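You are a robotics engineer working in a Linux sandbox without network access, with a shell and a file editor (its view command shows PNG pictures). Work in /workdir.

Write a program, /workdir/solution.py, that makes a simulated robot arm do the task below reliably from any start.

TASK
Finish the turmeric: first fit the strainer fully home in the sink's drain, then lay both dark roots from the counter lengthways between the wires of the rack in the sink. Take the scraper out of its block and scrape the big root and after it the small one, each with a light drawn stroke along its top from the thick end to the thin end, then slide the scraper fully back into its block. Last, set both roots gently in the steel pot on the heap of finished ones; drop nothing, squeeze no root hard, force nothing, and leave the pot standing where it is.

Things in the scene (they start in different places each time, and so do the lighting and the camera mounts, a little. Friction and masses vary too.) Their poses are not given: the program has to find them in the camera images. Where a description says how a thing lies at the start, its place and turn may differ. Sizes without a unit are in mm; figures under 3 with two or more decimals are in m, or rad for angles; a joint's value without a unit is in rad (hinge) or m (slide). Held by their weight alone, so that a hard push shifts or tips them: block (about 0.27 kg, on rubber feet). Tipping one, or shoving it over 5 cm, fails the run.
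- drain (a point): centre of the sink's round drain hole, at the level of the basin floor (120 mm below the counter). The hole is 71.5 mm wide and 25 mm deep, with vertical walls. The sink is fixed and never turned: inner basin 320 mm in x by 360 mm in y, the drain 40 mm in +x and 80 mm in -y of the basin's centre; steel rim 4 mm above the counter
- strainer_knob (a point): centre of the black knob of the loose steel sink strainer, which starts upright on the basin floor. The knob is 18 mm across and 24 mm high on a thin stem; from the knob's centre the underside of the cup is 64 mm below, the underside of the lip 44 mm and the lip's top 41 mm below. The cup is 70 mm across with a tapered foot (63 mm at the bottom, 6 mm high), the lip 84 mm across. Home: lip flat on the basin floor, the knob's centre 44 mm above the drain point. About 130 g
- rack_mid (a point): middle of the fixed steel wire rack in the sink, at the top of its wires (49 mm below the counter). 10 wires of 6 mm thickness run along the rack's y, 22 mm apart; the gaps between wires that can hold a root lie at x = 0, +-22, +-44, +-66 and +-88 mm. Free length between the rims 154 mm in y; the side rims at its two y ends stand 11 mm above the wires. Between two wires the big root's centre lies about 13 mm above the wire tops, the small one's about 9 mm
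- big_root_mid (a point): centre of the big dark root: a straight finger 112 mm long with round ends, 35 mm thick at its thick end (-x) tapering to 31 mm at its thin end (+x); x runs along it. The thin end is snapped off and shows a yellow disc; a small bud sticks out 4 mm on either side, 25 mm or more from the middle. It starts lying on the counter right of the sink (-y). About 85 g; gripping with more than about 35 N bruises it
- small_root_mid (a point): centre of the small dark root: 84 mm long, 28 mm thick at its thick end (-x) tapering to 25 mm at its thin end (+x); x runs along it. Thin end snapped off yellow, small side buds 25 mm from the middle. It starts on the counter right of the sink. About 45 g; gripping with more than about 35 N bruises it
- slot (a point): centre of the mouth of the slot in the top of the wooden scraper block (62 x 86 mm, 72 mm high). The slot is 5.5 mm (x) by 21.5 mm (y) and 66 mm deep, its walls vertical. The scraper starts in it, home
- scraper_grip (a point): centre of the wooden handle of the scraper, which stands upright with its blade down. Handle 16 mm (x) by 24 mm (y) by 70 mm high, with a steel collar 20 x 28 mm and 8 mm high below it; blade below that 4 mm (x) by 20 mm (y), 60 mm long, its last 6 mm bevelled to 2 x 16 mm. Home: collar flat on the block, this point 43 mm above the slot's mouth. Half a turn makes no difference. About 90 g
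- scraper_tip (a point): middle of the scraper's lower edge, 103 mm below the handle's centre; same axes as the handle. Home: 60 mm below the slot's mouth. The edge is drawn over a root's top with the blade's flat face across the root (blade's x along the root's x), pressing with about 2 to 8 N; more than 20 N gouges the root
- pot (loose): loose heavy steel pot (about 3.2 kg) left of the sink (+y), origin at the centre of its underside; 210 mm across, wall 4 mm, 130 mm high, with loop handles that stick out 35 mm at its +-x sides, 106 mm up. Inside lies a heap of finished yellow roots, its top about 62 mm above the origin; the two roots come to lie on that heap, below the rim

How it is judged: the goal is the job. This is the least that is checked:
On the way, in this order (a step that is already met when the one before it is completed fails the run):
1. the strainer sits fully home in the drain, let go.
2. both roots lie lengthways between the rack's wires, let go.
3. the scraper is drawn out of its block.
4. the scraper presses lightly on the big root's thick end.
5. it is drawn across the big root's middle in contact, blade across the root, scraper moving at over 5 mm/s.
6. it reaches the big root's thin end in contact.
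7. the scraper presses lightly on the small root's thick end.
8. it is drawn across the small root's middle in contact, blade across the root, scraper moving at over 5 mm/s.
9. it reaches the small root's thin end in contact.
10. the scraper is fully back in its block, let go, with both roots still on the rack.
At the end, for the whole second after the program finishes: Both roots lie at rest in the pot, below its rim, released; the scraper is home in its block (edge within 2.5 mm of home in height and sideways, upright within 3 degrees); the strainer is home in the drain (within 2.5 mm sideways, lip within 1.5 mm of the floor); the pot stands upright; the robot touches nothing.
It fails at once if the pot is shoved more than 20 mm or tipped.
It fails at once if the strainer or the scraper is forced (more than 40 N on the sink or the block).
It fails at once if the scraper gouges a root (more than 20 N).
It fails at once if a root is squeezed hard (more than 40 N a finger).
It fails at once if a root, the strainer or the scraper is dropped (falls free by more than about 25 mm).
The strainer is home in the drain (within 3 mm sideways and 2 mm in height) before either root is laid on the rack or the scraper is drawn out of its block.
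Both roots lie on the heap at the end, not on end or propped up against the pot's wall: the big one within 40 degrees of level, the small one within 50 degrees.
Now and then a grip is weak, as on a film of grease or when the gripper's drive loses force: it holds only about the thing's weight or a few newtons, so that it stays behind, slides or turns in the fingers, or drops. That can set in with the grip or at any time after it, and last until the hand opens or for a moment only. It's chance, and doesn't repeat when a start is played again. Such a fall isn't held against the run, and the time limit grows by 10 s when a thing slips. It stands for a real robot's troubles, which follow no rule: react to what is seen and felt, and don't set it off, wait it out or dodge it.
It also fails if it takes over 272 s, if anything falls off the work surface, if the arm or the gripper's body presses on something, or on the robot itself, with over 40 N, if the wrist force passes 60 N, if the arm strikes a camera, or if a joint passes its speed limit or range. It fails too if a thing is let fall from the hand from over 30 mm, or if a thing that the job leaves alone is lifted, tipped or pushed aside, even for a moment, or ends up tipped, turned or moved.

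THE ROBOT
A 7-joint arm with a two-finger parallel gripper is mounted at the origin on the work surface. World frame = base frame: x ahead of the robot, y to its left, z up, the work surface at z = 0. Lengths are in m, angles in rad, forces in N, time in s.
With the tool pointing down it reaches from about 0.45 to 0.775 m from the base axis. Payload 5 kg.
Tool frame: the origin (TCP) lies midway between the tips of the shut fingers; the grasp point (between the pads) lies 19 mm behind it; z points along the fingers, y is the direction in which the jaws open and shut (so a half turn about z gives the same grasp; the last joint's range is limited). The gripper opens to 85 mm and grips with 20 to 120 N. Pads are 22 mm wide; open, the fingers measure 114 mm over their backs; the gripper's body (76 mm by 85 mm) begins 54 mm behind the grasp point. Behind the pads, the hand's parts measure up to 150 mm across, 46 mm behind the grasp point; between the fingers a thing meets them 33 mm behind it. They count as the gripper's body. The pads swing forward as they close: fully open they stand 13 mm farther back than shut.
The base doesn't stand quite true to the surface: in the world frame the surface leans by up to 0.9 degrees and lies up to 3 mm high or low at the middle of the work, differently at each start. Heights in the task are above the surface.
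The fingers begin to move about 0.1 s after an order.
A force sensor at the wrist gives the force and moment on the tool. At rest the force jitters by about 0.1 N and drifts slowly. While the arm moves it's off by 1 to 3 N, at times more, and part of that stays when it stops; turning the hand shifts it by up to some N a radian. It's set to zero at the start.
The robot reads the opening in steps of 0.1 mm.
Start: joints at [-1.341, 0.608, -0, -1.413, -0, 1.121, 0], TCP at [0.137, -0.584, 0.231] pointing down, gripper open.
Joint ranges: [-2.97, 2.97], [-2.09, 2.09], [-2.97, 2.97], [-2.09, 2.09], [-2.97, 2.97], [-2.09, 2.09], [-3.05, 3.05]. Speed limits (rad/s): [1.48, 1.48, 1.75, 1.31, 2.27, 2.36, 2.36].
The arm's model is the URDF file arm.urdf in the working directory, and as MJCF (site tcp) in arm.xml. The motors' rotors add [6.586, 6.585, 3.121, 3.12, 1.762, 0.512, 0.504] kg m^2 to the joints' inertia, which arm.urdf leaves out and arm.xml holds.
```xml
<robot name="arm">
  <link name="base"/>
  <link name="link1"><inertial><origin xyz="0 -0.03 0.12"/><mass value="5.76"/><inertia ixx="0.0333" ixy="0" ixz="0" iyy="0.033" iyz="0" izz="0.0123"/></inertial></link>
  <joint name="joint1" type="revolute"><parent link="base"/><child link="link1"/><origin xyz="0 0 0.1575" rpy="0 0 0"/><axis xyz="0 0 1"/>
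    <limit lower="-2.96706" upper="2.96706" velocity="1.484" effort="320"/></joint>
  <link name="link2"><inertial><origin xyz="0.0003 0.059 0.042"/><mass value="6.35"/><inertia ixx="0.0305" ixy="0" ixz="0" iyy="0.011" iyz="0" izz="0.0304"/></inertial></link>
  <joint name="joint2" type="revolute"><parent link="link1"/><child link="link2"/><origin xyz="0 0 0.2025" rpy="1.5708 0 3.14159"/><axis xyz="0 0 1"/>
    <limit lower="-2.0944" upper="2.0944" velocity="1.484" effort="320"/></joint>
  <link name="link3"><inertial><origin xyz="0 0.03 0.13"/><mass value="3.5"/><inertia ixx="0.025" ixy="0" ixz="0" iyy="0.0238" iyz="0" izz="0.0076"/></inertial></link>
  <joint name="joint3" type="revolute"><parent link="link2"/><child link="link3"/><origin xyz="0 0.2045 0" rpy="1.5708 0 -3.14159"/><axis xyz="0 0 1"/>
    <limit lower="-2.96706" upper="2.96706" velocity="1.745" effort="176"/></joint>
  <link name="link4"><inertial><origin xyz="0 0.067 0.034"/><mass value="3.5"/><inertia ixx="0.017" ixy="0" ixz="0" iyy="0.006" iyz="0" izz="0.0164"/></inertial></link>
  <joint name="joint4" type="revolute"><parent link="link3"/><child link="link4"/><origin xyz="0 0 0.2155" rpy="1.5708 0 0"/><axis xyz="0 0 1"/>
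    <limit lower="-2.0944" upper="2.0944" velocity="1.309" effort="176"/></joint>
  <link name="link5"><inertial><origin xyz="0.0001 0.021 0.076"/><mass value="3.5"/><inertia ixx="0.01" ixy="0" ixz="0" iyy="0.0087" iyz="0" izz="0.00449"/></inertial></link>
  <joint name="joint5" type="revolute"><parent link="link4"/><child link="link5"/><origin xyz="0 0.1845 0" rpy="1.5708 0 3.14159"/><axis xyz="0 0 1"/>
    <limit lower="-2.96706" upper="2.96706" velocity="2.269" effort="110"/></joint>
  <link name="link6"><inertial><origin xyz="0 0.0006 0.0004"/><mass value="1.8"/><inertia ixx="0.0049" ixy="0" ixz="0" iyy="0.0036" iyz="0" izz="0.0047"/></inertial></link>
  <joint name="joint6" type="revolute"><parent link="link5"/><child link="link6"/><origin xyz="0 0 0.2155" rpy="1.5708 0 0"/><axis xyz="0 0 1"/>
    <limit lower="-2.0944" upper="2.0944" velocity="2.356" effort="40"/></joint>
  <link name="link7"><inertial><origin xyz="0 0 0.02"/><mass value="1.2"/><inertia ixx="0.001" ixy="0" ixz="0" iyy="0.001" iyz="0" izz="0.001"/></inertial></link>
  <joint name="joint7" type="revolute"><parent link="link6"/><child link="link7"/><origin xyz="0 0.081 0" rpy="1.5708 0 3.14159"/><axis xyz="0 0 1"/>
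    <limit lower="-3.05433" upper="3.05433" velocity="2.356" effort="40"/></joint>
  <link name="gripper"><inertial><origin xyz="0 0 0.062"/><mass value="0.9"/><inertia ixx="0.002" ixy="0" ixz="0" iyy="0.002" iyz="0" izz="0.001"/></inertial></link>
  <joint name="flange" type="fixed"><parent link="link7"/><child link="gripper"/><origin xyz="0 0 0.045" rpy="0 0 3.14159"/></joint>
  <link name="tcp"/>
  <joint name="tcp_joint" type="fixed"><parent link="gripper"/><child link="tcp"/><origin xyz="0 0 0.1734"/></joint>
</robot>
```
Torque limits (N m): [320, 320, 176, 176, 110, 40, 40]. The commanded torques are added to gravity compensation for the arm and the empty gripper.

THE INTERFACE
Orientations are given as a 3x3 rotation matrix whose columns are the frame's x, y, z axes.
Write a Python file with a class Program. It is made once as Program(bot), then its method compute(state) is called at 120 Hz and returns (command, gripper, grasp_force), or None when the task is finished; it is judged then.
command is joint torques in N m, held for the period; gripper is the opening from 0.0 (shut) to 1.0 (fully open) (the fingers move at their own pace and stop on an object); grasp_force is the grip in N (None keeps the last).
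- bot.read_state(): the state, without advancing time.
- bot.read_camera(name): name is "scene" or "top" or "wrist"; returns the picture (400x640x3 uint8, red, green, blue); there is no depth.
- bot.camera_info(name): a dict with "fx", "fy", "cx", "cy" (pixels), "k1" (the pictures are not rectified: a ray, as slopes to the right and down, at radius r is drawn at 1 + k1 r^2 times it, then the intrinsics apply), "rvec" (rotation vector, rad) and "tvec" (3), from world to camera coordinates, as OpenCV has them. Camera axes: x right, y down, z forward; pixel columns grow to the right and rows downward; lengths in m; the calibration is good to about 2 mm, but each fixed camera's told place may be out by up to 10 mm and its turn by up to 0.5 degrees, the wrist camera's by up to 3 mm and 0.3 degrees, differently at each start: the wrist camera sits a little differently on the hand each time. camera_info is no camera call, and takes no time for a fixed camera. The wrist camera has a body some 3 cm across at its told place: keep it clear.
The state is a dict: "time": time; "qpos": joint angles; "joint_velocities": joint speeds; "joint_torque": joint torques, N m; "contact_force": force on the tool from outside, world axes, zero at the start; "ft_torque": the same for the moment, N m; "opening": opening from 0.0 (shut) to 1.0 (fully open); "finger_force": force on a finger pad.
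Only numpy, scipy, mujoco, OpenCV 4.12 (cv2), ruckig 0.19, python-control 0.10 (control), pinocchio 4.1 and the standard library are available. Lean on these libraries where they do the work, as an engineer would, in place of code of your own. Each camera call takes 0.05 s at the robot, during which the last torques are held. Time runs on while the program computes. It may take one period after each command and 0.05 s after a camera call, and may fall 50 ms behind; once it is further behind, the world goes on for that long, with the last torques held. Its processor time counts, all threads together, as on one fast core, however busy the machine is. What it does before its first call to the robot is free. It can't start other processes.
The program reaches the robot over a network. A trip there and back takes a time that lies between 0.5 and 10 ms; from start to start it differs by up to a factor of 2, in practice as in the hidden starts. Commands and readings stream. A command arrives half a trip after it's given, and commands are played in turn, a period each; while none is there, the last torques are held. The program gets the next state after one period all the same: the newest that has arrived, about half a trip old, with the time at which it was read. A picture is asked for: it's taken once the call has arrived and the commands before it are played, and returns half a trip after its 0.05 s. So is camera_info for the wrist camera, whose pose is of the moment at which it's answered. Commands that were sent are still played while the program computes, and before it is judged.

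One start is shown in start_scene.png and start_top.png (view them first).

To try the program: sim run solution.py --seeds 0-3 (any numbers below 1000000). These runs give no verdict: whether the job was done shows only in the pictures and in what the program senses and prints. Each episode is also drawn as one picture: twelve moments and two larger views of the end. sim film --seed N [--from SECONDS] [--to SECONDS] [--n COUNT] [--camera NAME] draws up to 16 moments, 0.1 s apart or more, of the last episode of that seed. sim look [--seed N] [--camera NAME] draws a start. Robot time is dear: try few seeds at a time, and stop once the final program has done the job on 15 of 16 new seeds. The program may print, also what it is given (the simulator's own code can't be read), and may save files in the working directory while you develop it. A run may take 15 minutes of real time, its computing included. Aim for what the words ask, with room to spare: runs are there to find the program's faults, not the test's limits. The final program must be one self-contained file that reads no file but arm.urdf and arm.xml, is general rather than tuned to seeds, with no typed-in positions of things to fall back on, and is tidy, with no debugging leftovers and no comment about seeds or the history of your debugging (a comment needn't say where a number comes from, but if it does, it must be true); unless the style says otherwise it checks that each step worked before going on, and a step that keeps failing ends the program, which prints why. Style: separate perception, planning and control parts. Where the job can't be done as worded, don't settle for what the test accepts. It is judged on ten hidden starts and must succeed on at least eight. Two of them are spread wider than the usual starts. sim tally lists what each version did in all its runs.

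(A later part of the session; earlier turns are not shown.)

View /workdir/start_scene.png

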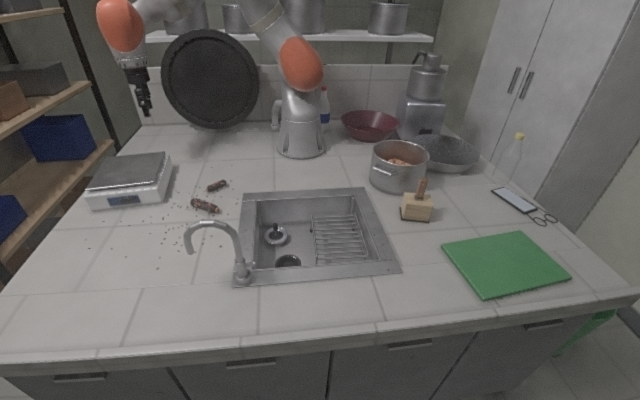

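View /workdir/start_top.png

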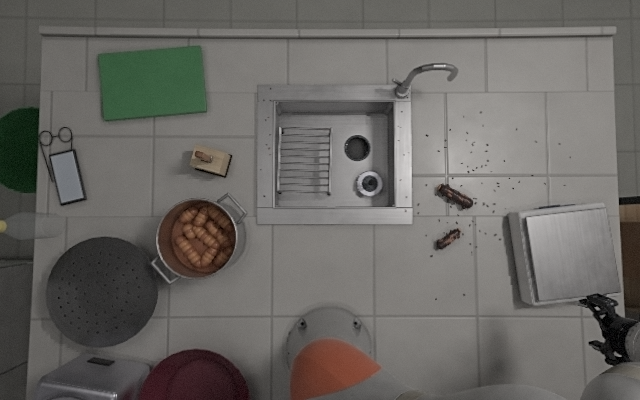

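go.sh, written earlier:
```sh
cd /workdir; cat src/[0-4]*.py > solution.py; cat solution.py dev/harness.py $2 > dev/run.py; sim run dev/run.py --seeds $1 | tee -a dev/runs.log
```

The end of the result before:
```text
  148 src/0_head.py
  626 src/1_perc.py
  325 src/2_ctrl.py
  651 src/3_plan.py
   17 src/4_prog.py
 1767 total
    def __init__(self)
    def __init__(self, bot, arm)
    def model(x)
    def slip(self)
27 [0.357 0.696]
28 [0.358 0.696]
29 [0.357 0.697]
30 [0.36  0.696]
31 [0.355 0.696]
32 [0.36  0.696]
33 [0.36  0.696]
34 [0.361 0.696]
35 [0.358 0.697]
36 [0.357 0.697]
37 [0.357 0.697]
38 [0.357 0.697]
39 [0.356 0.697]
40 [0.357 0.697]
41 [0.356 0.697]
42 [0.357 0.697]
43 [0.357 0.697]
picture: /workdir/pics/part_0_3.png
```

```bash
cd /workdir; time bash dev/go.sh 2-3
```

```text
seed 2: ran (142.22 s, 0.79 s of it while the program computed)
  peaks (forces smoothed over 0.04 s; joint_speed as a share of its limit): {'wrist_N': 9.62, 'joint_speed': 0.75}
  printed:
    [0.0 v-1] id 109
    [140.7 v53] Done: the strainer and the scraper are home and both scraped roots are in the pot.
seed 3: ran (176.78 s, 0.85 s of it while the program computed)
  peaks (forces smoothed over 0.04 s; joint_speed as a share of its limit): {'wrist_N': 8.11, 'joint_speed': 0.7}
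  printed:
    [0.0 v-1] id 588
    [68.5 v30] Setback in scraping the roots: the scraper slid 6 mm in the fingers.
    [92.4 v39] Setback in scraping the roots: the scraper slid 12 mm in the fingers.
    [175.2 v70] Done: the strainer and the scraper are home and both scraped roots are in the pot.
seed 2 drawn, picture: /workdir/pics/film_10_2.png
seed 3 drawn, picture: /workdir/pics/film_10_3.png
2 run

real	4m1.188s
user	0m0.027s
sys	0m0.010s
```

```bash
cd /workdir; grep -v "disc_\|spot_" dev/data/109.txt | cut -c1-150; grep  "scraper\|draw\|slide_" dev/data/588.txt | cut -c1-150;  dev/py -c "
from lib import *
L,V=load(588);sheet([V[i] for i in (27,29,30,31,36,38,39,40,48,49)],5,crop=(150,370,270,380),z=3.4)"
```

View /workdir/dev/m.png

```text
[0.0 v-1] >>> id 109
[8.0 v4] calibrate_on_sink P[ 0.6032 -0.0869 -0.1217] yaw-0.000 z[-0.03  -0.004] P[ 0.4693 -0.1127 -0.0973] yaw-0.000 z[-0.03  -0.004] P[ 0.0773 -0.00
[11.4 v4] touch True moved [ 0.      0.     -0.0097] Fz -0.4..10.5 Fxy 1.5 ff 7.0 open -0.0000
[13.8 v4] grip None moved [0. 0. 0.] Fz -0.3..5.6 Fxy 1.2 ff 39.5 open 0.0166
[14.4 v5] fit_strainer P[ 0.4689 -0.1133 -0.0919] yaw-0.000 z[0.015 0.01 ] q0.94
[16.1 v6] fit_strainer P[ 0.6031 -0.0869 -0.0923] yaw0.002 z[-0.062  0.078] q0.86
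[19.6 v6] slide_down None moved [-0.    -0.    -0.028] Fz -0.5..5.6 Fxy 0.9 ff 40.1 open 0.0166
[23.4 v8] fit_strainer P[ 0.6035 -0.0869 -0.1198] yaw0.000 z[ 0.013 -0.022] q0.97
[25.8 v10] locate_rack P[ 0.5253  0.0858 -0.0535] yaw-0.020 z[0. 0.] q0.00
[28.9 v12] fit_root big c[ 0.5548 -0.3757  0.0149] a[ 0.9   0.43 -0.1 ] q0.71
[31.3 v12] touch False moved [ 0.     0.    -0.022] Fz -1.2..1.1 Fxy 0.8 ff 0.0 open 0.0490
[31.9 v12] grip None moved [0. 0. 0.] Fz -0.4..4.6 Fxy 0.7 ff 24.2 open 0.0324
[33.1 v14] heldroot True big c[ 0.002   0.     -0.0118] a[1.  0.  0.1] slip 0.0000
[36.0 v15] heldroot True big c[ 0.002   0.     -0.0118] a[1.  0.  0.1] slip 0.0000
[37.3 v15] slide_down None moved [-0.      0.     -0.0009] Fz 1.0..5.8 Fxy 1.3 ff 25.0 open 0.0324
[40.7 v17] fit_root big c[ 0.5919  0.0833 -0.0338] a[0.04 1.   0.01] q0.80
[44.2 v19] fit_root sma c[ 0.3687 -0.4115  0.0091] a[-0.7  -0.71  0.01] q0.84
[48.2 v19] touch False moved [ 0.     0.    -0.022] Fz -0.8..1.0 Fxy 0.7 ff 0.0 open 0.0425
[48.9 v19] grip None moved [0. 0. 0.] Fz -0.1..4.2 Fxy 0.7 ff 23.9 open 0.0259
[50.0 v21] heldroot True sma c[ 0.002   0.     -0.0088] a[ 1.    0.   -0.01] slip 0.0000
[53.4 v22] heldroot True sma c[ 0.0021  0.     -0.0088] a[ 1.    0.   -0.01] slip 0.0001
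[55.1 v22] slide_down None moved [ 0.     -0.     -0.0031] Fz -0.2..4.7 Fxy 1.0 ff 23.8 open 0.0259
[58.4 v24] fit_root big c[ 0.592   0.0833 -0.0326] a[0.05 1.   0.02] q0.76
[58.4 v24] fit_root sma c[ 0.5044  0.0863 -0.0391] a[0.08 1.   0.  ] q0.88
[61.8 v26] fit_block P[0.5371 0.3144 0.0754] yaw-2.813 z[0. 0.] q0.76
[61.8 v26] scraper_rise -0.0030 q0.81
[64.6 v26] grip None moved [0. 0. 0.] Fz -0.3..2.1 Fxy 0.4 ff 58.8 open 0.0153
[65.4 v27] slide_up None moved [-0.      0.      0.0131] Fz -2.3..2.3 Fxy 1.0 ff 58.8 open 0.0153
[65.7 v28] scraper True [ 0.     0.    -0.012] edge [0.    0.    0.091] slip 0.0000 [0.384 0.733] None
[67.5 v28] slide_up None moved [0.     0.     0.0572] Fz -1.9..-0.4 Fxy 0.8 ff 58.4 open 0.0153
[67.8 v29] scraper True [ 0.     0.    -0.012] edge [0.    0.    0.091] slip 0.0000 [0.385 0.734] None
[70.5 v30] scraper True [ 0.     0.    -0.012] edge [0.    0.    0.091] slip 0.0000 [0.382 0.733] None
[72.0 v30] touch False moved [ 0.     0.    -0.033] Fz -1.1..1.4 Fxy 0.9 ff 58.4 open 0.0153
[73.7 v30] touch True moved [ 0.      0.     -0.0085] Fz -0.7..2.5 Fxy 0.6 ff 58.8 open 0.0153
[78.6 v30] draw 1.0000 moved [ 0.0038  0.0803 -0.0038] Fz 1.5..5.8 Fxy 2.2 ff 59.2 open 0.0153
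[79.3 v31] scraper True [ 0.     0.    -0.012] edge [0.    0.    0.091] slip 0.0000 [0.381 0.733] None
[81.3 v32] scraper True [ 0.     0.    -0.012] edge [0.    0.    0.091] slip 0.0000 [0.38  0.733] None
[82.8 v32] touch False moved [ 0.     0.    -0.033] Fz -0.7..1.1 Fxy 0.7 ff 58.5 open 0.0153
[84.3 v32] touch True moved [ 0.     0.    -0.007] Fz -0.6..3.1 Fxy 0.5 ff 58.9 open 0.0153
[87.9 v32] draw 1.0000 moved [ 0.0045  0.0588 -0.0032] Fz 1.4..6.2 Fxy 2.3 ff 59.2 open 0.0153
[88.6 v33] scraper True [ 0.     0.    -0.012] edge [0.    0.    0.091] slip 0.0000 [0.381 0.733] None
[89.0 v34] scraper True [ 0.     0.    -0.012] edge [0.    0.    0.091] slip 0.0000 [0.38  0.733] None
[91.5 v35] scraper True [ 0.     0.    -0.012] edge [0.    0.    0.091] slip 0.0000 [0.385 0.734] None
[98.1 v35] slide_down None moved [-0.0001 -0.0001 -0.0681] Fz -0.4..10.6 Fxy 1.8 ff 60.6 open 0.0153
[98.4 v36] scraper True [ 0.     0.    -0.012] edge [0.    0.    0.091] slip 0.0000 [0.382 0.734] None
[102.3 v38] fit_block P[0.5372 0.3144 0.0741] yaw-2.811 z[0. 0.] q0.80
[102.3 v38] scraper_rise -0.0018 q0.80
[104.0 v39] fit_pot [0.332  0.3585 0.1344] q1.00
[107.7 v41] fit_root big c[ 0.5917  0.0837 -0.0343] a[ 0.03  1.   -0.  ] q0.79
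[110.6 v41] touch False moved [ 0.     0.    -0.022] Fz -0.3..1.3 Fxy 0.7 ff 0.0 open 0.0490
[111.2 v41] grip None moved [0. 0. 0.] Fz -0.1..3.3 Fxy 2.2 ff 24.0 open 0.0325
[112.4 v43] heldroot True big c[ 0.0023  0.     -0.012 ] a[1. 0. 0.] slip 0.0003
[115.8 v44] heldroot True big c[ 0.0005  0.     -0.0106] a[1.   0.   0.02] slip 0.0024
[118.6 v44] slide_down None moved [ 0.      0.     -0.0146] Fz -0.3..7.0 Fxy 1.2 ff 24.7 open 0.0325
[121.9 v46] fit_root big c[0.316  0.3695 0.0818] a[0.63 0.76 0.14] q0.74
[125.4 v48] fit_root sma c[ 0.5043  0.0869 -0.0384] a[ 0.07  1.   -0.01] q0.86
[128.3 v48] touch False moved [ 0.     0.    -0.022] Fz -1.0..1.1 Fxy 0.5 ff 0.0 open 0.0425
[129.0 v48] grip None moved [0. 0. 0.] Fz -0.3..2.4 Fxy 2.0 ff 24.0 open 0.0258
[130.1 v50] heldroot True sma c[ 0.002   0.     -0.0087] a[1.   0.   0.01] slip 0.0000
[133.2 v51] heldroot True sma c[ 0.002   0.     -0.0087] a[1.   0.   0.01] slip 0.0000
[137.3 v51] slide_down None moved [ 0.      0.     -0.0185] Fz -0.3..3.1 Fxy 0.7 ff 9.8 open 0.0264
[140.7 v53] fit_root big c[0.3148 0.3677 0.0784] a[0.65 0.74 0.16] q0.69
[140.7 v53] fit_root sma c[0.3552 0.3623 0.0712] a[ 0.1  -0.97  0.2 ] q0.60
[140.7 v53] >>> Done: the strainer and the scraper are home and both scraped roots are in the pot.
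[19.6 v6] slide_down None moved [-0.      0.     -0.0274] Fz -0.5..9.1 Fxy 2.1 ff 40.5 open 0.0166
[37.5 v15] slide_down None moved [-0.      0.     -0.0058] Fz -0.2..6.0 Fxy 1.9 ff 24.7 open 0.0325
[53.1 v22] slide_down None moved [-0.0003  0.     -0.0076] Fz -0.2..3.6 Fxy 1.7 ff 23.4 open 0.0260
[59.8 v26] scraper_rise -0.0031 q0.74
[63.6 v27] slide_up None moved [0.     0.     0.0131] Fz -2.1..1.8 Fxy 0.6 ff 58.5 open 0.0153
[63.9 v28] scraper True [ 0.     0.    -0.012] edge [0.    0.    0.091] slip 0.0000 [0.371 0.724] None
[65.6 v28] slide_up None moved [ 0.     -0.      0.0572] Fz -1.8..0.0 Fxy 1.2 ff 58.4 open 0.0153
[66.0 v29] scraper True [ 0.     0.    -0.012] edge [0.    0.    0.091] slip 0.0000 [0.371 0.724] None
[68.5 v30] scraper True [ 0.0002  0.     -0.0057] edge [0.001  0.     0.0973] slip 0.0064 [0.357 0.691] None
[68.5 v30] >>> Setback in scraping the roots: the scraper slid 6 mm in the fingers.
[68.9 v31] scraper True [ 0.0002  0.     -0.0057] edge [0.001  0.     0.0973] slip 0.0064 [0.357 0.692] None
[71.1 v32] scraper True [ 0.0002  0.     -0.0057] edge [0.001  0.     0.0973] slip 0.0064 [0.358 0.692] None
[79.5 v32] slide_down None moved [-0.     -0.     -0.1002] Fz -0.6..9.0 Fxy 1.6 ff 64.1 open 0.0153
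[79.9 v33] scraper True [ 0.0002  0.     -0.0057] edge [0.001  0.     0.0973] slip 0.0064 [0.359 0.692] None
[88.3 v37] scraper_rise -0.0029 q0.82
[92.1 v38] slide_up None moved [0.     0.     0.0131] Fz -1.4..1.1 Fxy 0.9 ff 3.1 open 0.0159
[92.4 v39] scraper True [0.0003 0.     0.0002] edge [-0.0005  0.      0.1032] slip 0.0122 [0.351 0.666] None
[92.4 v39] >>> Setback in scraping the roots: the scraper slid 12 mm in the fingers.
[92.7 v40] scraper True [0.0003 0.     0.0002] edge [-0.0005  0.      0.1032] slip 0.0122 [0.35  0.666] None
[93.9 v40] slide_down None moved [ 0.     0.    -0.011] Fz -0.2..1.0 Fxy 0.6 ff 3.6 open 0.0159
[94.2 v41] scraper True [ 0.    0.   -0.01] edge [-0.0002  0.      0.093 ] slip 0.0021 [0.371 0.717] None
[98.1 v43] scraper_rise -0.0022 q0.88
[101.8 v44] slide_up None moved [0.     0.     0.0131] Fz -2.4..2.2 Fxy 0.6 ff 58.7 open 0.0153
[102.1 v45] scraper True [ 0.     0.    -0.012] edge [0.    0.    0.091] slip 0.0000 [0.376 0.729] None
[103.8 v45] slide_up None moved [0.     0.     0.0572] Fz -1.7..-0.1 Fxy 1.0 ff 58.4 open 0.0153
[104.1 v46] scraper True [ 0.     0.    -0.012] edge [0.    0.    0.091] slip 0.0000 [0.376 0.729] None
[106.7 v47] scraper True [ 0.     0.    -0.012] edge [0.    0.    0.091] slip 0.0000 [0.375 0.728] None
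[114.7 v47] draw 1.0000 moved [ 0.0003  0.0803 -0.0042] Fz 1.7..6.0 Fxy 2.2 ff 59.2 open 0.0153
[115.4 v48] scraper True [ 0.     0.    -0.012] edge [0.    0.    0.091] slip 0.0000 [0.374 0.728] None
[117.5 v49] scraper True [ 0.     0.    -0.012] edge [0.    0.    0.091] slip 0.0000 [0.375 0.728] None
[124.3 v49] draw 1.0000 moved [ 0.002   0.0588 -0.0035] Fz 1.8..5.6 Fxy 2.3 ff 59.2 open 0.0153
[125.0 v50] scraper True [ 0.     0.    -0.012] edge [0.    0.    0.091] slip 0.0000 [0.375 0.729] None
[125.3 v51] scraper True [ 0.     0.    -0.012] edge [0.    0.    0.091] slip 0.0000 [0.375 0.729] None
[127.5 v52] scraper True [ 0.     0.    -0.012] edge [0.    0.    0.091] slip 0.0000 [0.376 0.729] None
[134.1 v52] slide_down None moved [-0.     -0.     -0.0682] Fz -0.7..8.2 Fxy 1.5 ff 60.0 open 0.0153
[134.4 v53] scraper True [ 0.     0.    -0.012] edge [0.    0.    0.091] slip 0.0000 [0.376 0.729] None
[138.3 v55] scraper_rise -0.0024 q0.86
[154.7 v61] slide_down None moved [ 0.     -0.     -0.0163] Fz -0.4..7.3 Fxy 1.1 ff 24.7 open 0.0325
[171.9 v68] slide_down None moved [ 0.      0.     -0.0127] Fz -0.4..3.1 Fxy 0.5 ff 23.8 open 0.0259
[175.2 v70] >>> Done: the strainer and the scraper are home and both scraped roots are in the pot.
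```

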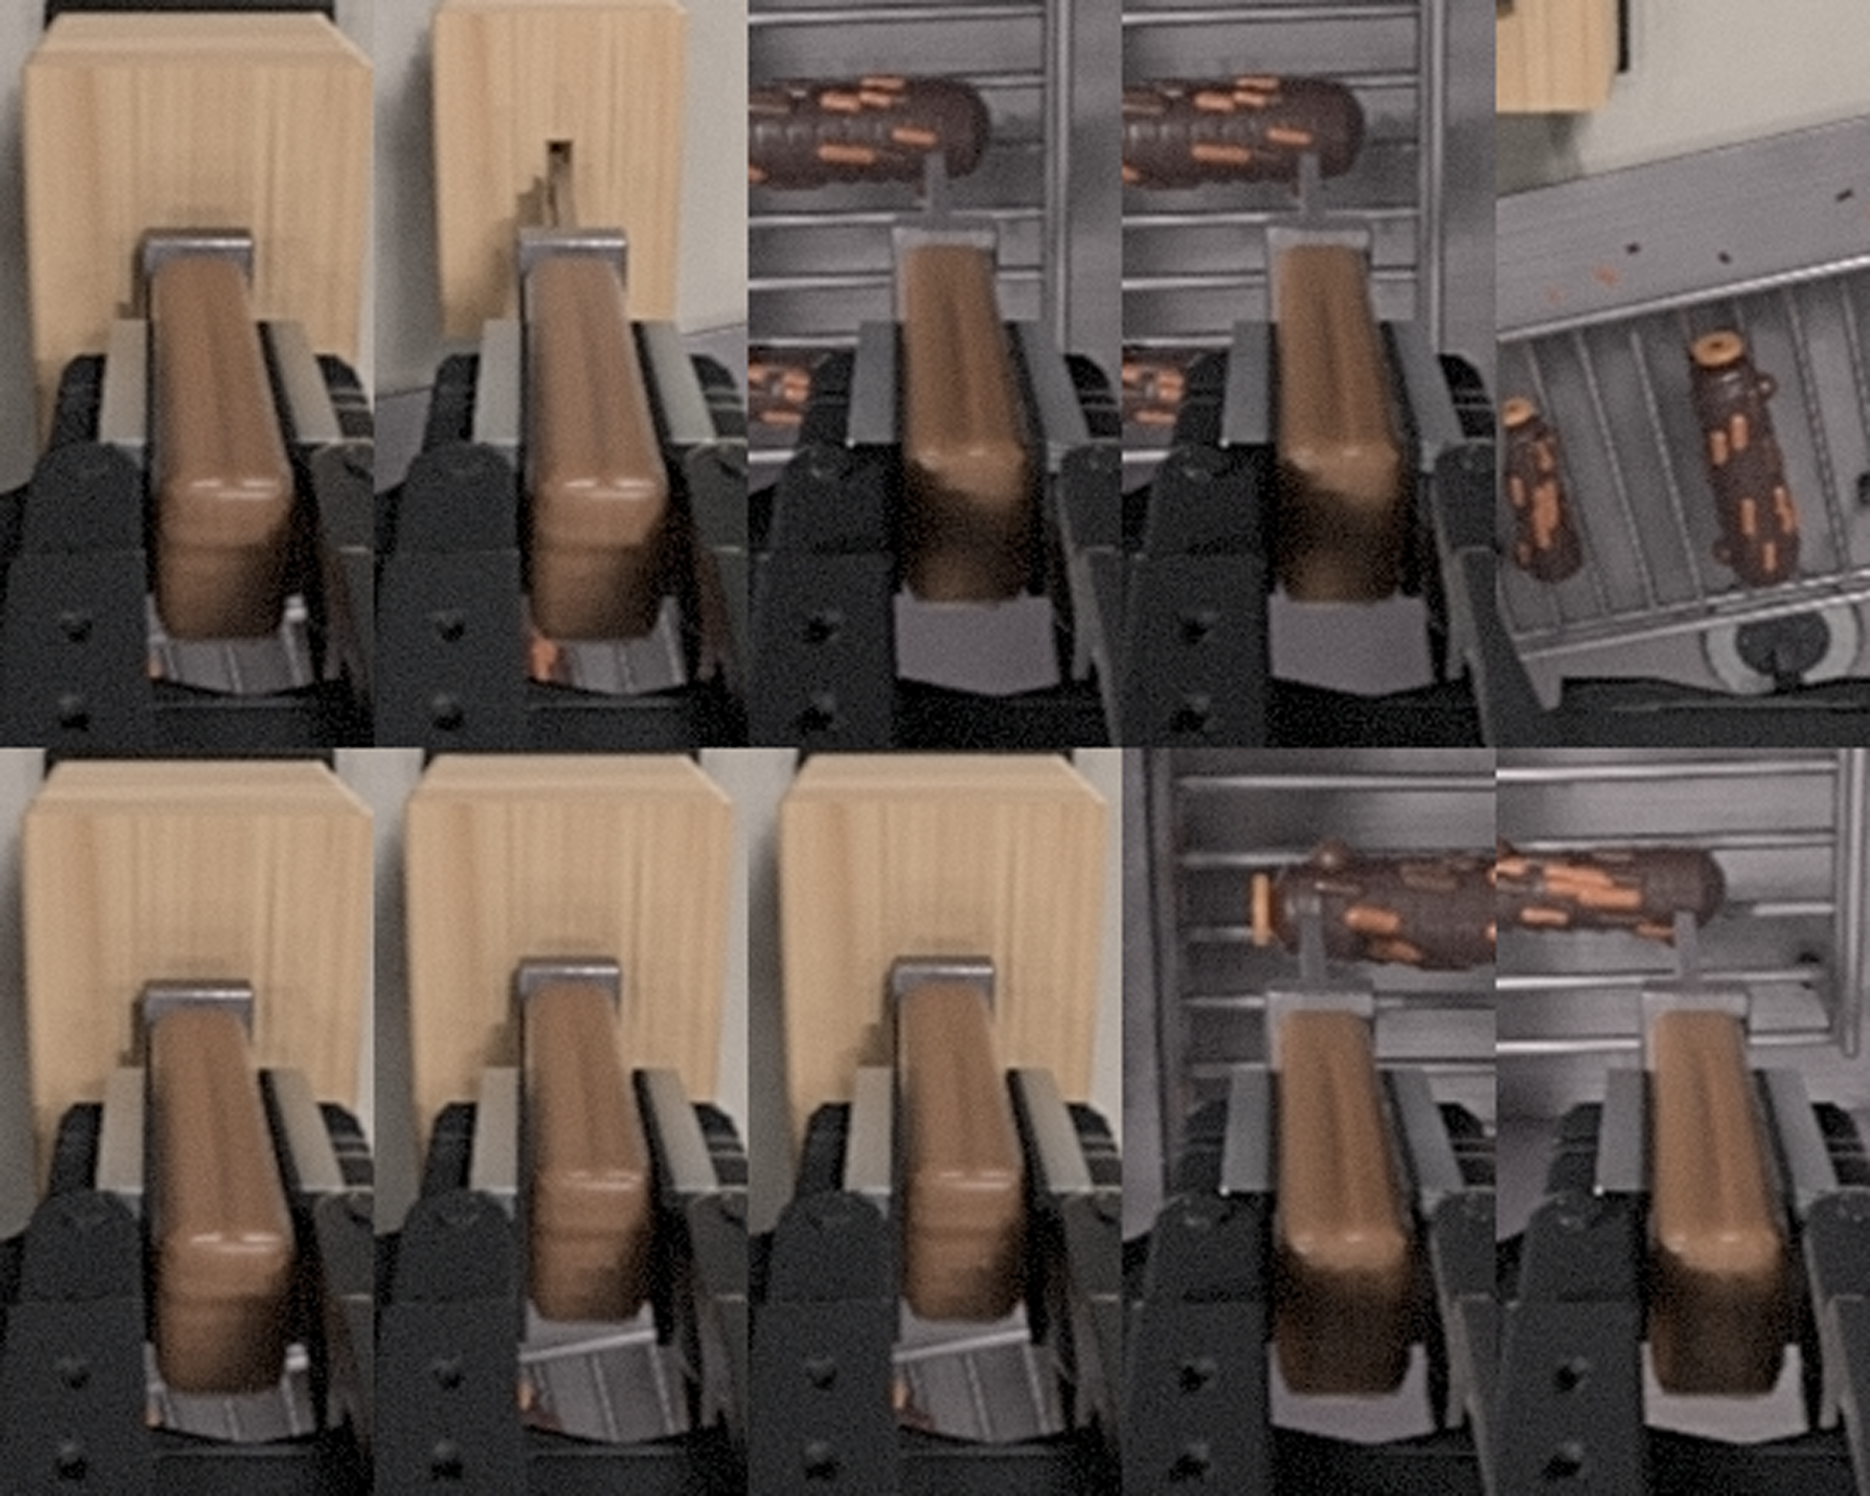

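```bash
cd /workdir; dev/py - <<'E'
from lib import *
L,V=load(588);L2,V2=load(109)
o=[]
for l,a,b,cols in((L,65,70,(11,10)),(L2,130,139,(11,10)),(L2,73,79.5,(9,6)),(L2,84,88.5,(9,6))):
    k=(l[:,0]>a)&(l[:,0]<b);plot(l[k,0],[(str(c),l[k,c]) for c in cols],H=170);o.append(cv2.imread('dev/m.png'))
cv2.imwrite('dev/m.png',np.vstack(o))
E
sim film --seed 4 --from 88 --to 124 --n 16 --camera wrist
```

View /workdir/dev/m.png

```text
picture: /workdir/pics/part_1_4.png
```

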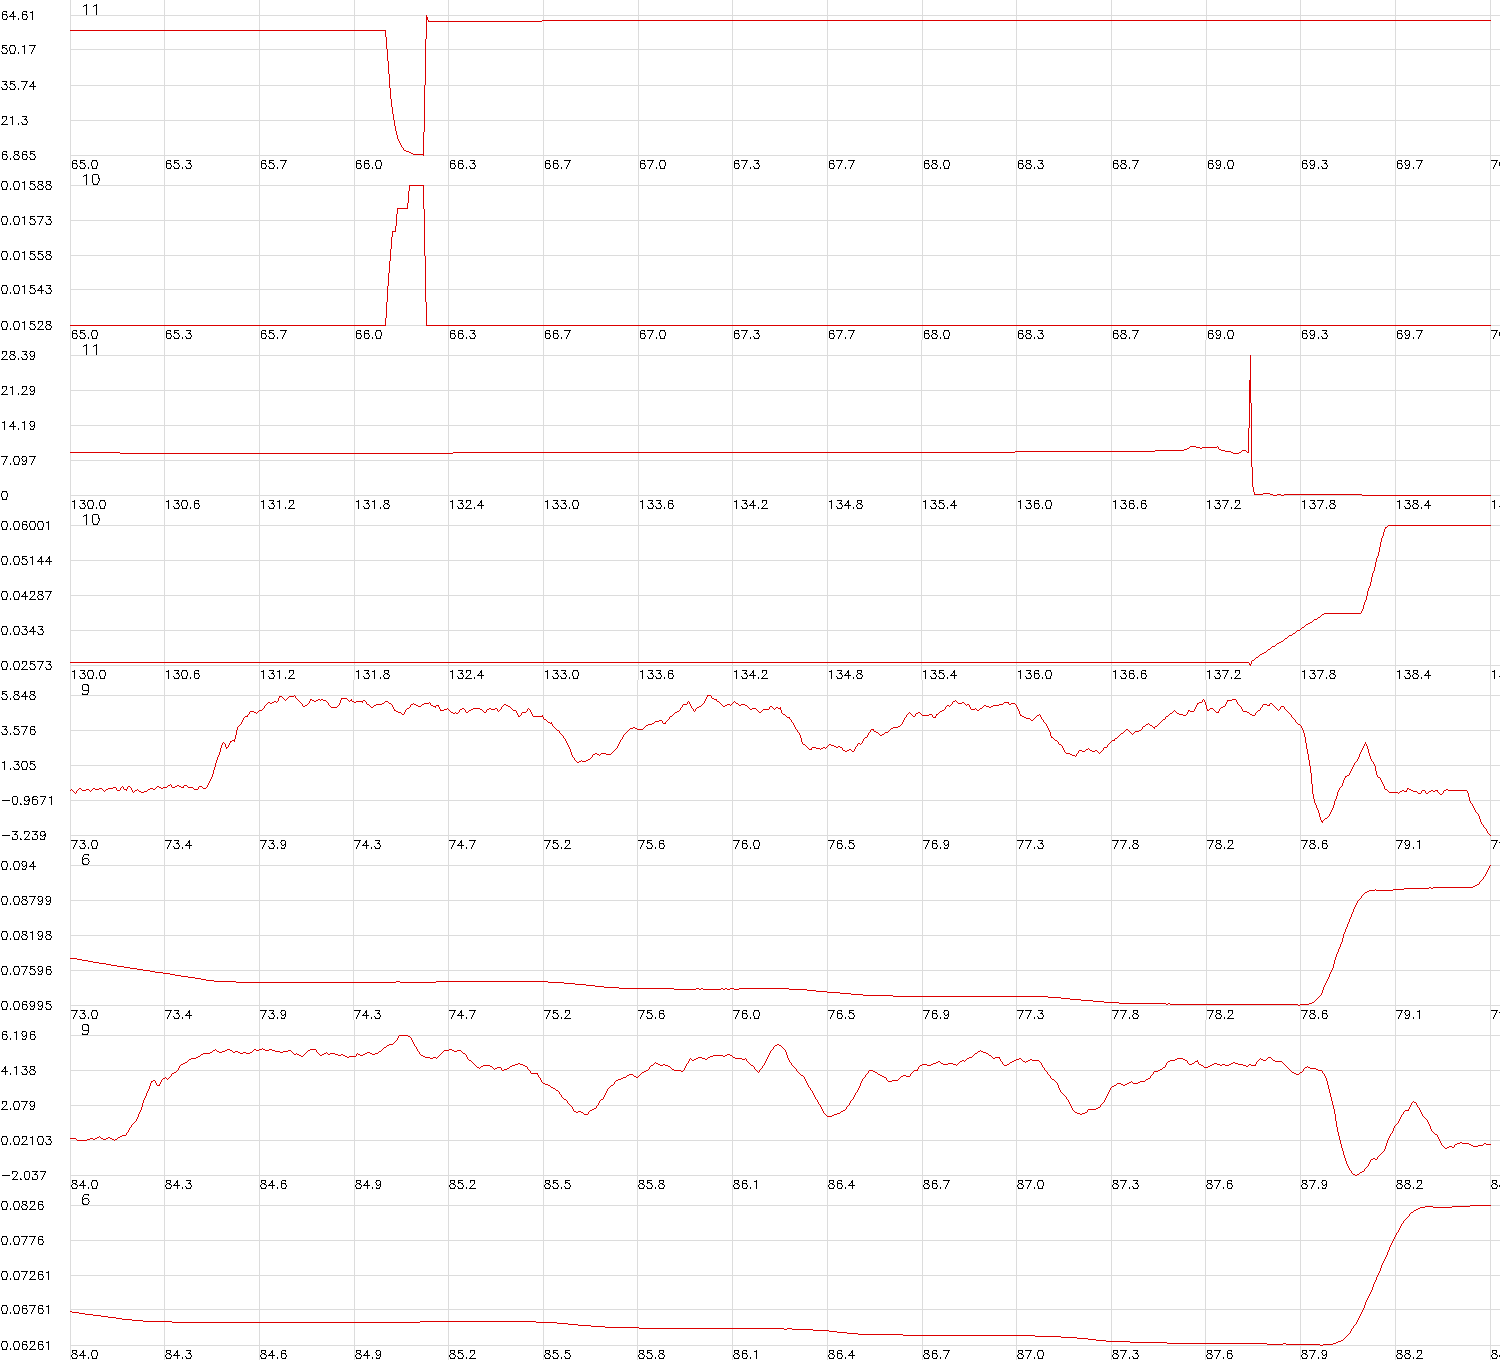

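```bash
cd /workdir; dev/py - <<'E'
from ed import *
sub(3,"4.8, 0.02","5.3, 0.016")
sub(2,"pace * way + excess * YIELDING * UP","pace * way + 1.5 * excess * YIELDING * UP")
sub(2,"    def sense(self",'''    @property
    def grip_weak(self):
        return self.state["finger_force"] < 0.5 * self.grip_force

    def sense(self''')
sub(3,'''        if held.slip > 0.003:
            raise StepFailed(f"the {root.name} slid in the fingers")
''','''        if held.slip > 0.003:
            raise StepFailed(f"the {root.name} slid in the fingers")
        if arm.grip_weak:
            raise StepFailed(f"the grip on the {root.name} is weak")
''')
sub(3,'''        if self.scraper.slip > 0.004:
            raise StepFailed(f"the scraper slid {self.scraper.slip * 1e3:.0f} mm in the fingers")
''','''        if self.scraper.slip > 0.005:
            raise StepFailed(f"the scraper slid {self.scraper.slip * 1e3:.0f} mm in the fingers")
        if self.arm.grip_weak:
            raise StepFailed("the grip on the scraper is weak")
''')
sub(1,"< 0.0045 and","< 0.006 and")
sub(3,"            self.roots_disturbed = True\n","")
sub(3,"        yield from arm.tare()\n        if (yield from arm.touch(0.033","        self.roots_disturbed = True\n        yield from arm.tare()\n        if (yield from arm.touch(0.033")
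sub(3,"way = unit(root.axis * (1, 1, 0))","wires = self.scene.rack.R[:, 1]\n        way = np.sign(root.axis @ wires) * wires")
sub(3,"slope = np.arcsin(root.axis[2]) if abs(root.axis[2]) > 0.17 else 0.0","slope = np.arcsin(root.axis[2])")
sub(3,"< 0.1 and abs(root.axis[2]) < 0.15)","< 0.12 and abs(root.axis[2]) < 0.2)")
sub(1,'''was not recognised")
    return found
''','''was not recognised")
    # A slight slope is within the noise of the fit.
    return found if abs(found.axis[2]) > 0.14 else found.at(found.centre, unit(found.axis * (1, 1, 0)))
''')
sub(3,"doubt=0.009","doubt=0.011")
sub(1,'''    score, _, middle = best_comb(middle - RACK_RIM * UP, yaw, 0, (0.16, 0.06), wires)
''','''    score, yaw, middle = best_wires(middle - RACK_RIM * UP, yaw + np.linspace(-0.03, 0.03, 7), 0.068)
''')
block(1,"    wires = (np.arange(WIRE_COUNT)","    _, _, middle = best_comb(",'''    def best_wires(centre, yaws, half_length):
        wires = (np.arange(WIRE_COUNT) - (WIRE_COUNT - 1) / 2) * WIRE_PITCH
        return max((best_comb(centre, yaw, 0, (0.18, half_length), wires) for yaw in yaws),
                   key=lambda comb: comb[0])

    # The rack can only stand in the half of the basin that the drain leaves free.
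    middle = basin + (0, BASIN_HALF[1] / 2, -RACK_DEPTH - WIRE_RADIUS)
    _, yaw, middle = best_wires(middle, np.linspace(-0.18, 0.18, 13), 0.045)
''')
E
time bash dev/go.sh 4-9
```

```text
seed 4: ran (82.75 s, 0.47 s of it while the program computed)
  peaks (forces smoothed over 0.04 s; joint_speed as a share of its limit): {'wrist_N': 8.13, 'joint_speed': 0.7}
  printed:
    [0.0 v-1] id 6980
    [66.0 v28] Setback in scraping the roots: the scraper slid 76 mm in the fingers.
    [81.3 v33] Stopped: the scraper fell out of the hand
seed 5: ran (150.7 s, 0.71 s of it while the program computed)
  peaks (forces smoothed over 0.04 s; joint_speed as a share of its limit): {'wrist_N': 8.79, 'joint_speed': 0.72}
  printed:
    [0.0 v-1] id 1243
    [111.5 v43] Setback in setting the roots in the pot: the big root slid in the fingers.
    [124.6 v48] The big root has shifted in the fingers; allowing for that.
    [149.2 v57] Done: the strainer and the scraper are home and both scraped roots are in the pot.
seed 6: ran (60.87 s, 0.2 s of it while the program computed)
  peaks (forces smoothed over 0.04 s; joint_speed as a share of its limit): {'wrist_N': 7.71, 'joint_speed': 0.7}
  printed:
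    [0.0 v-1] id 1693
    [23.2 v8] Setback in seating the strainer: it did not go fully home.
    [35.0 v12] Setback in seating the strainer: it did not go fully home.
    [47.7 v16] Setback in seating the strainer: it did not go fully home.
    [59.5 v20] Setback in seating the strainer: it did not go fully home.
    [59.5 v20] Stopped: 4 tries failed at seating the strainer: it did not go fully home
seed 7: ran (147.36 s, 0.87 s of it while the program computed)
  peaks (forces smoothed over 0.04 s; joint_speed as a share of its limit): {'wrist_N': 7.34, 'joint_speed': 0.71}
  printed:
    [0.0 v-1] id 5066
    [145.8 v53] Done: the strainer and the scraper are home and both scraped roots are in the pot.
seed 8: ran (143.07 s, 0.8 s of it while the program computed)
  peaks (forces smoothed over 0.04 s; joint_speed as a share of its limit): {'wrist_N': 7.63, 'joint_speed': 0.7}
  printed:
    [0.0 v-1] id 5205
    [117.3 v44] The big root has shifted in the fingers; allowing for that.
    [141.5 v53] Done: the strainer and the scraper are home and both scraped roots are in the pot.
seed 9: ran (154.32 s, 0.75 s of it while the program computed)
  peaks (forces smoothed over 0.04 s; joint_speed as a share of its limit): {'wrist_N': 7.65, 'joint_speed': 0.7}
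  printed:
    [0.0 v-1] id 5560
    [67.8 v28] Setback in scraping the roots: the scraper slid 12 mm in the fingers.
    [152.8 v59] Done: the strainer and the scraper are home and both scraped roots are in the pot.
seed 4 drawn, picture: /workdir/pics/film_16_4.png
seed 5 drawn, picture: /workdir/pics/film_16_5.png
seed 6 drawn, picture: /workdir/pics/film_16_6.png
seed 7 drawn, picture: /workdir/pics/film_16_7.png
seed 8 drawn, picture: /workdir/pics/film_16_8.png
seed 9 drawn, picture: /workdir/pics/film_16_9.png
6 run

real	5m37.587s
user	0m0.043s
sys	0m0.011s
```

```bash
cd /workdir; tail -n 16 dev/data/6980.txt; grep -v "spot_" dev/data/1693.txt | head -16; grep -h "heldroot.*slip 0.0\(0[2-9]\|[1-9]\)\|draw\|rise\|rack P" dev/data/{1243,5066,5205,5560}.txt;  dev/py -c "
from lib import *
L,V=load(6980);L,W=load(1693);L,X=load(5205);L,Y=load(1243);sheet(V[27:34]+[W[8]]+X[43:45]+Y[47:49],4,crop=(20,380,170,480),z=1.5)"
```

View /workdir/dev/m.png

```text
[58.7 v24] disc_colour 0.0637 q0.00
[58.7 v24] disc_colour 0.0109 q0.00
[58.7 v24] fit_root sma c[ 0.5213  0.0927 -0.0363] a[-0.01 -1.   -0.  ] q0.91
[61.8 v26] fit_block P[0.6255 0.3081 0.0753] yaw2.705 z[0. 0.] q0.80
[61.8 v26] scraper_rise -0.0027 q0.76
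[64.9 v26] grip None moved [0. 0. 0.] Fz -0.6..1.7 Fxy 0.7 ff 58.7 open 0.0153
[65.7 v27] slide_up None moved [-0.      0.      0.0131] Fz -2.3..2.6 Fxy 1.4 ff 58.6 open 0.0153
[66.0 v28] scraper True [-0.0193  0.     -0.0149] edge [-0.0735  0.      0.0727] slip 0.0757 [0.355 0.689] None
[66.0 v28] >>> Setback in scraping the roots: the scraper slid 76 mm in the fingers.
[66.4 v29] scraper True [-0.0193  0.     -0.0149] edge [-0.0735  0.      0.0727] slip 0.0757 [0.358 0.689] None
[68.5 v30] scraper True [-0.0193  0.     -0.0149] edge [-0.0735  0.      0.0727] slip 0.0757 [0.355 0.732] None
[76.8 v30] slide_down None moved [ 0.0002  0.0003 -0.0968] Fz -0.6..3.9 Fxy 1.6 ff 58.6 open 0.0153
[77.2 v31] scraper True [-0.0193  0.     -0.0149] edge [-0.0735  0.      0.0727] slip 0.0757 [0.352 0.738] None
[81.3 v33] fit_block P[0.6255 0.3079 0.074 ] yaw2.700 z[0. 0.] q0.78
[81.3 v33] scraper_rise None q0.16
[81.3 v33] >>> Stopped: the scraper fell out of the hand
[0.0 v-1] >>> id 1693
[7.9 v4] calibrate_on_sink P[ 0.6101 -0.086  -0.1175] yaw-0.000 z[0.002 0.004] P[ 0.4808 -0.0831 -0.0939] yaw-0.000 z[0.002 0.004] P[ 0.0755 -0.0097 -0.1442] yaw1.574 z[-0.294  0.004] q0.97
[11.3 v4] touch True moved [ 0.      0.     -0.0095] Fz -0.3..9.6 Fxy 1.4 ff 6.3 open 0.0000
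[13.7 v4] grip None moved [0. 0. 0.] Fz -0.3..7.0 Fxy 0.4 ff 39.4 open 0.0166
[14.3 v5] fit_strainer P[ 0.4801 -0.0833 -0.0857] yaw-0.000 z[0.021 0.007] q0.95
[16.0 v6] fit_strainer P[ 0.6101 -0.0861 -0.0861] yaw-0.000 z[0.007 0.034] q0.89
[19.7 v6] slide_down None moved [-0.0003  0.     -0.0307] Fz -0.5..4.5 Fxy 1.4 ff 27.5 open 0.0170
[23.2 v8] fit_strainer P[ 0.6099 -0.0862 -0.1148] yaw0.000 z[ 0.004 -0.021] q0.98
[23.2 v8] >>> Setback in seating the strainer: it did not go fully home.
[26.7 v8] grip None moved [0. 0. 0.] Fz 1.0..6.5 Fxy 0.7 ff 39.4 open 0.0166
[27.6 v9] fit_strainer P[ 0.6088 -0.0859 -0.0892] yaw-0.000 z[0.006 0.058] q0.97
[28.3 v10] fit_strainer P[ 0.6102 -0.086  -0.0892] yaw-0.000 z[0.009 0.054] q0.96
[31.5 v10] slide_down None moved [-0.0005 -0.     -0.026 ] Fz -0.4..7.6 Fxy 2.0 ff 40.2 open 0.0166
[35.0 v12] fit_strainer P[ 0.6101 -0.0862 -0.1146] yaw0.000 z[ 0.003 -0.024] q0.98
[35.0 v12] >>> Setback in seating the strainer: it did not go fully home.
[38.5 v12] grip None moved [0. 0. 0.] Fz 0.9..5.6 Fxy 0.6 ff 39.4 open 0.0166
[25.0 v10] locate_rack P[ 0.5251  0.0974 -0.0494] yaw0.020 z[0. 0.] q0.00
[59.0 v26] scraper_rise -0.0036 q0.62
[76.6 v30] draw 1.0000 moved [-0.0016  0.0802 -0.0037] Fz 3.0..6.3 Fxy 2.1 ff 59.2 open 0.0153
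[86.6 v32] draw 1.0000 moved [-0.0012  0.0587 -0.0031] Fz 2.6..6.2 Fxy 2.2 ff 59.2 open 0.0153
[101.2 v38] scraper_rise -0.0035 q0.68
[111.5 v43] heldroot True big c[ 0.0025  0.     -0.0093] a[1.   0.   0.03] slip 0.0038
[124.6 v48] heldroot True big c[-0.0002  0.     -0.0095] a[1.   0.   0.04] slip 0.0046
[25.3 v10] locate_rack P[ 0.5503  0.0833 -0.0456] yaw0.020 z[0. 0.] q0.00
[64.2 v26] scraper_rise -0.0030 q0.75
[82.8 v30] draw 1.0000 moved [-0.0016  0.0803 -0.0037] Fz 2.9..6.7 Fxy 1.8 ff 62.1 open 0.0153
[92.8 v32] draw 1.0000 moved [-0.0012  0.0587 -0.0032] Fz 2.8..6.4 Fxy 2.3 ff 62.1 open 0.0153
[108.9 v38] scraper_rise -0.0026 q0.73
[122.9 v44] heldroot True big c[ 0.0003  0.     -0.0108] a[1.   0.   0.01] slip 0.0022
[26.3 v10] locate_rack P[ 0.5632  0.0819 -0.0512] yaw-0.010 z[0. 0.] q0.00
[61.4 v26] scraper_rise -0.0037 q0.63
[78.9 v30] draw 1.0000 moved [ 0.0008  0.0802 -0.0047] Fz 2.8..6.6 Fxy 2.1 ff 59.3 open 0.0153
[89.1 v32] draw 1.0000 moved [ 0.0006  0.0588 -0.0039] Fz 2.7..6.4 Fxy 2.0 ff 59.3 open 0.0153
[103.5 v38] scraper_rise -0.0046 q0.59
[117.3 v44] heldroot True big c[-0.0002  0.     -0.01  ] a[1.   0.   0.05] slip 0.0046
[25.6 v10] locate_rack P[ 0.5979  0.0842 -0.0529] yaw0.020 z[0. 0.] q0.00
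[63.3 v26] scraper_rise -0.0020 q0.60
[73.8 v32] scraper_rise -0.0030 q0.65
[91.1 v36] draw 1.0000 moved [-0.0016  0.0802 -0.0051] Fz 2.9..6.3 Fxy 1.8 ff 59.3 open 0.0153
[101.0 v38] draw 1.0000 moved [-0.0012  0.0588 -0.0042] Fz 2.8..6.3 Fxy 1.5 ff 59.3 open 0.0153
[115.4 v44] scraper_rise -0.0033 q0.62
```

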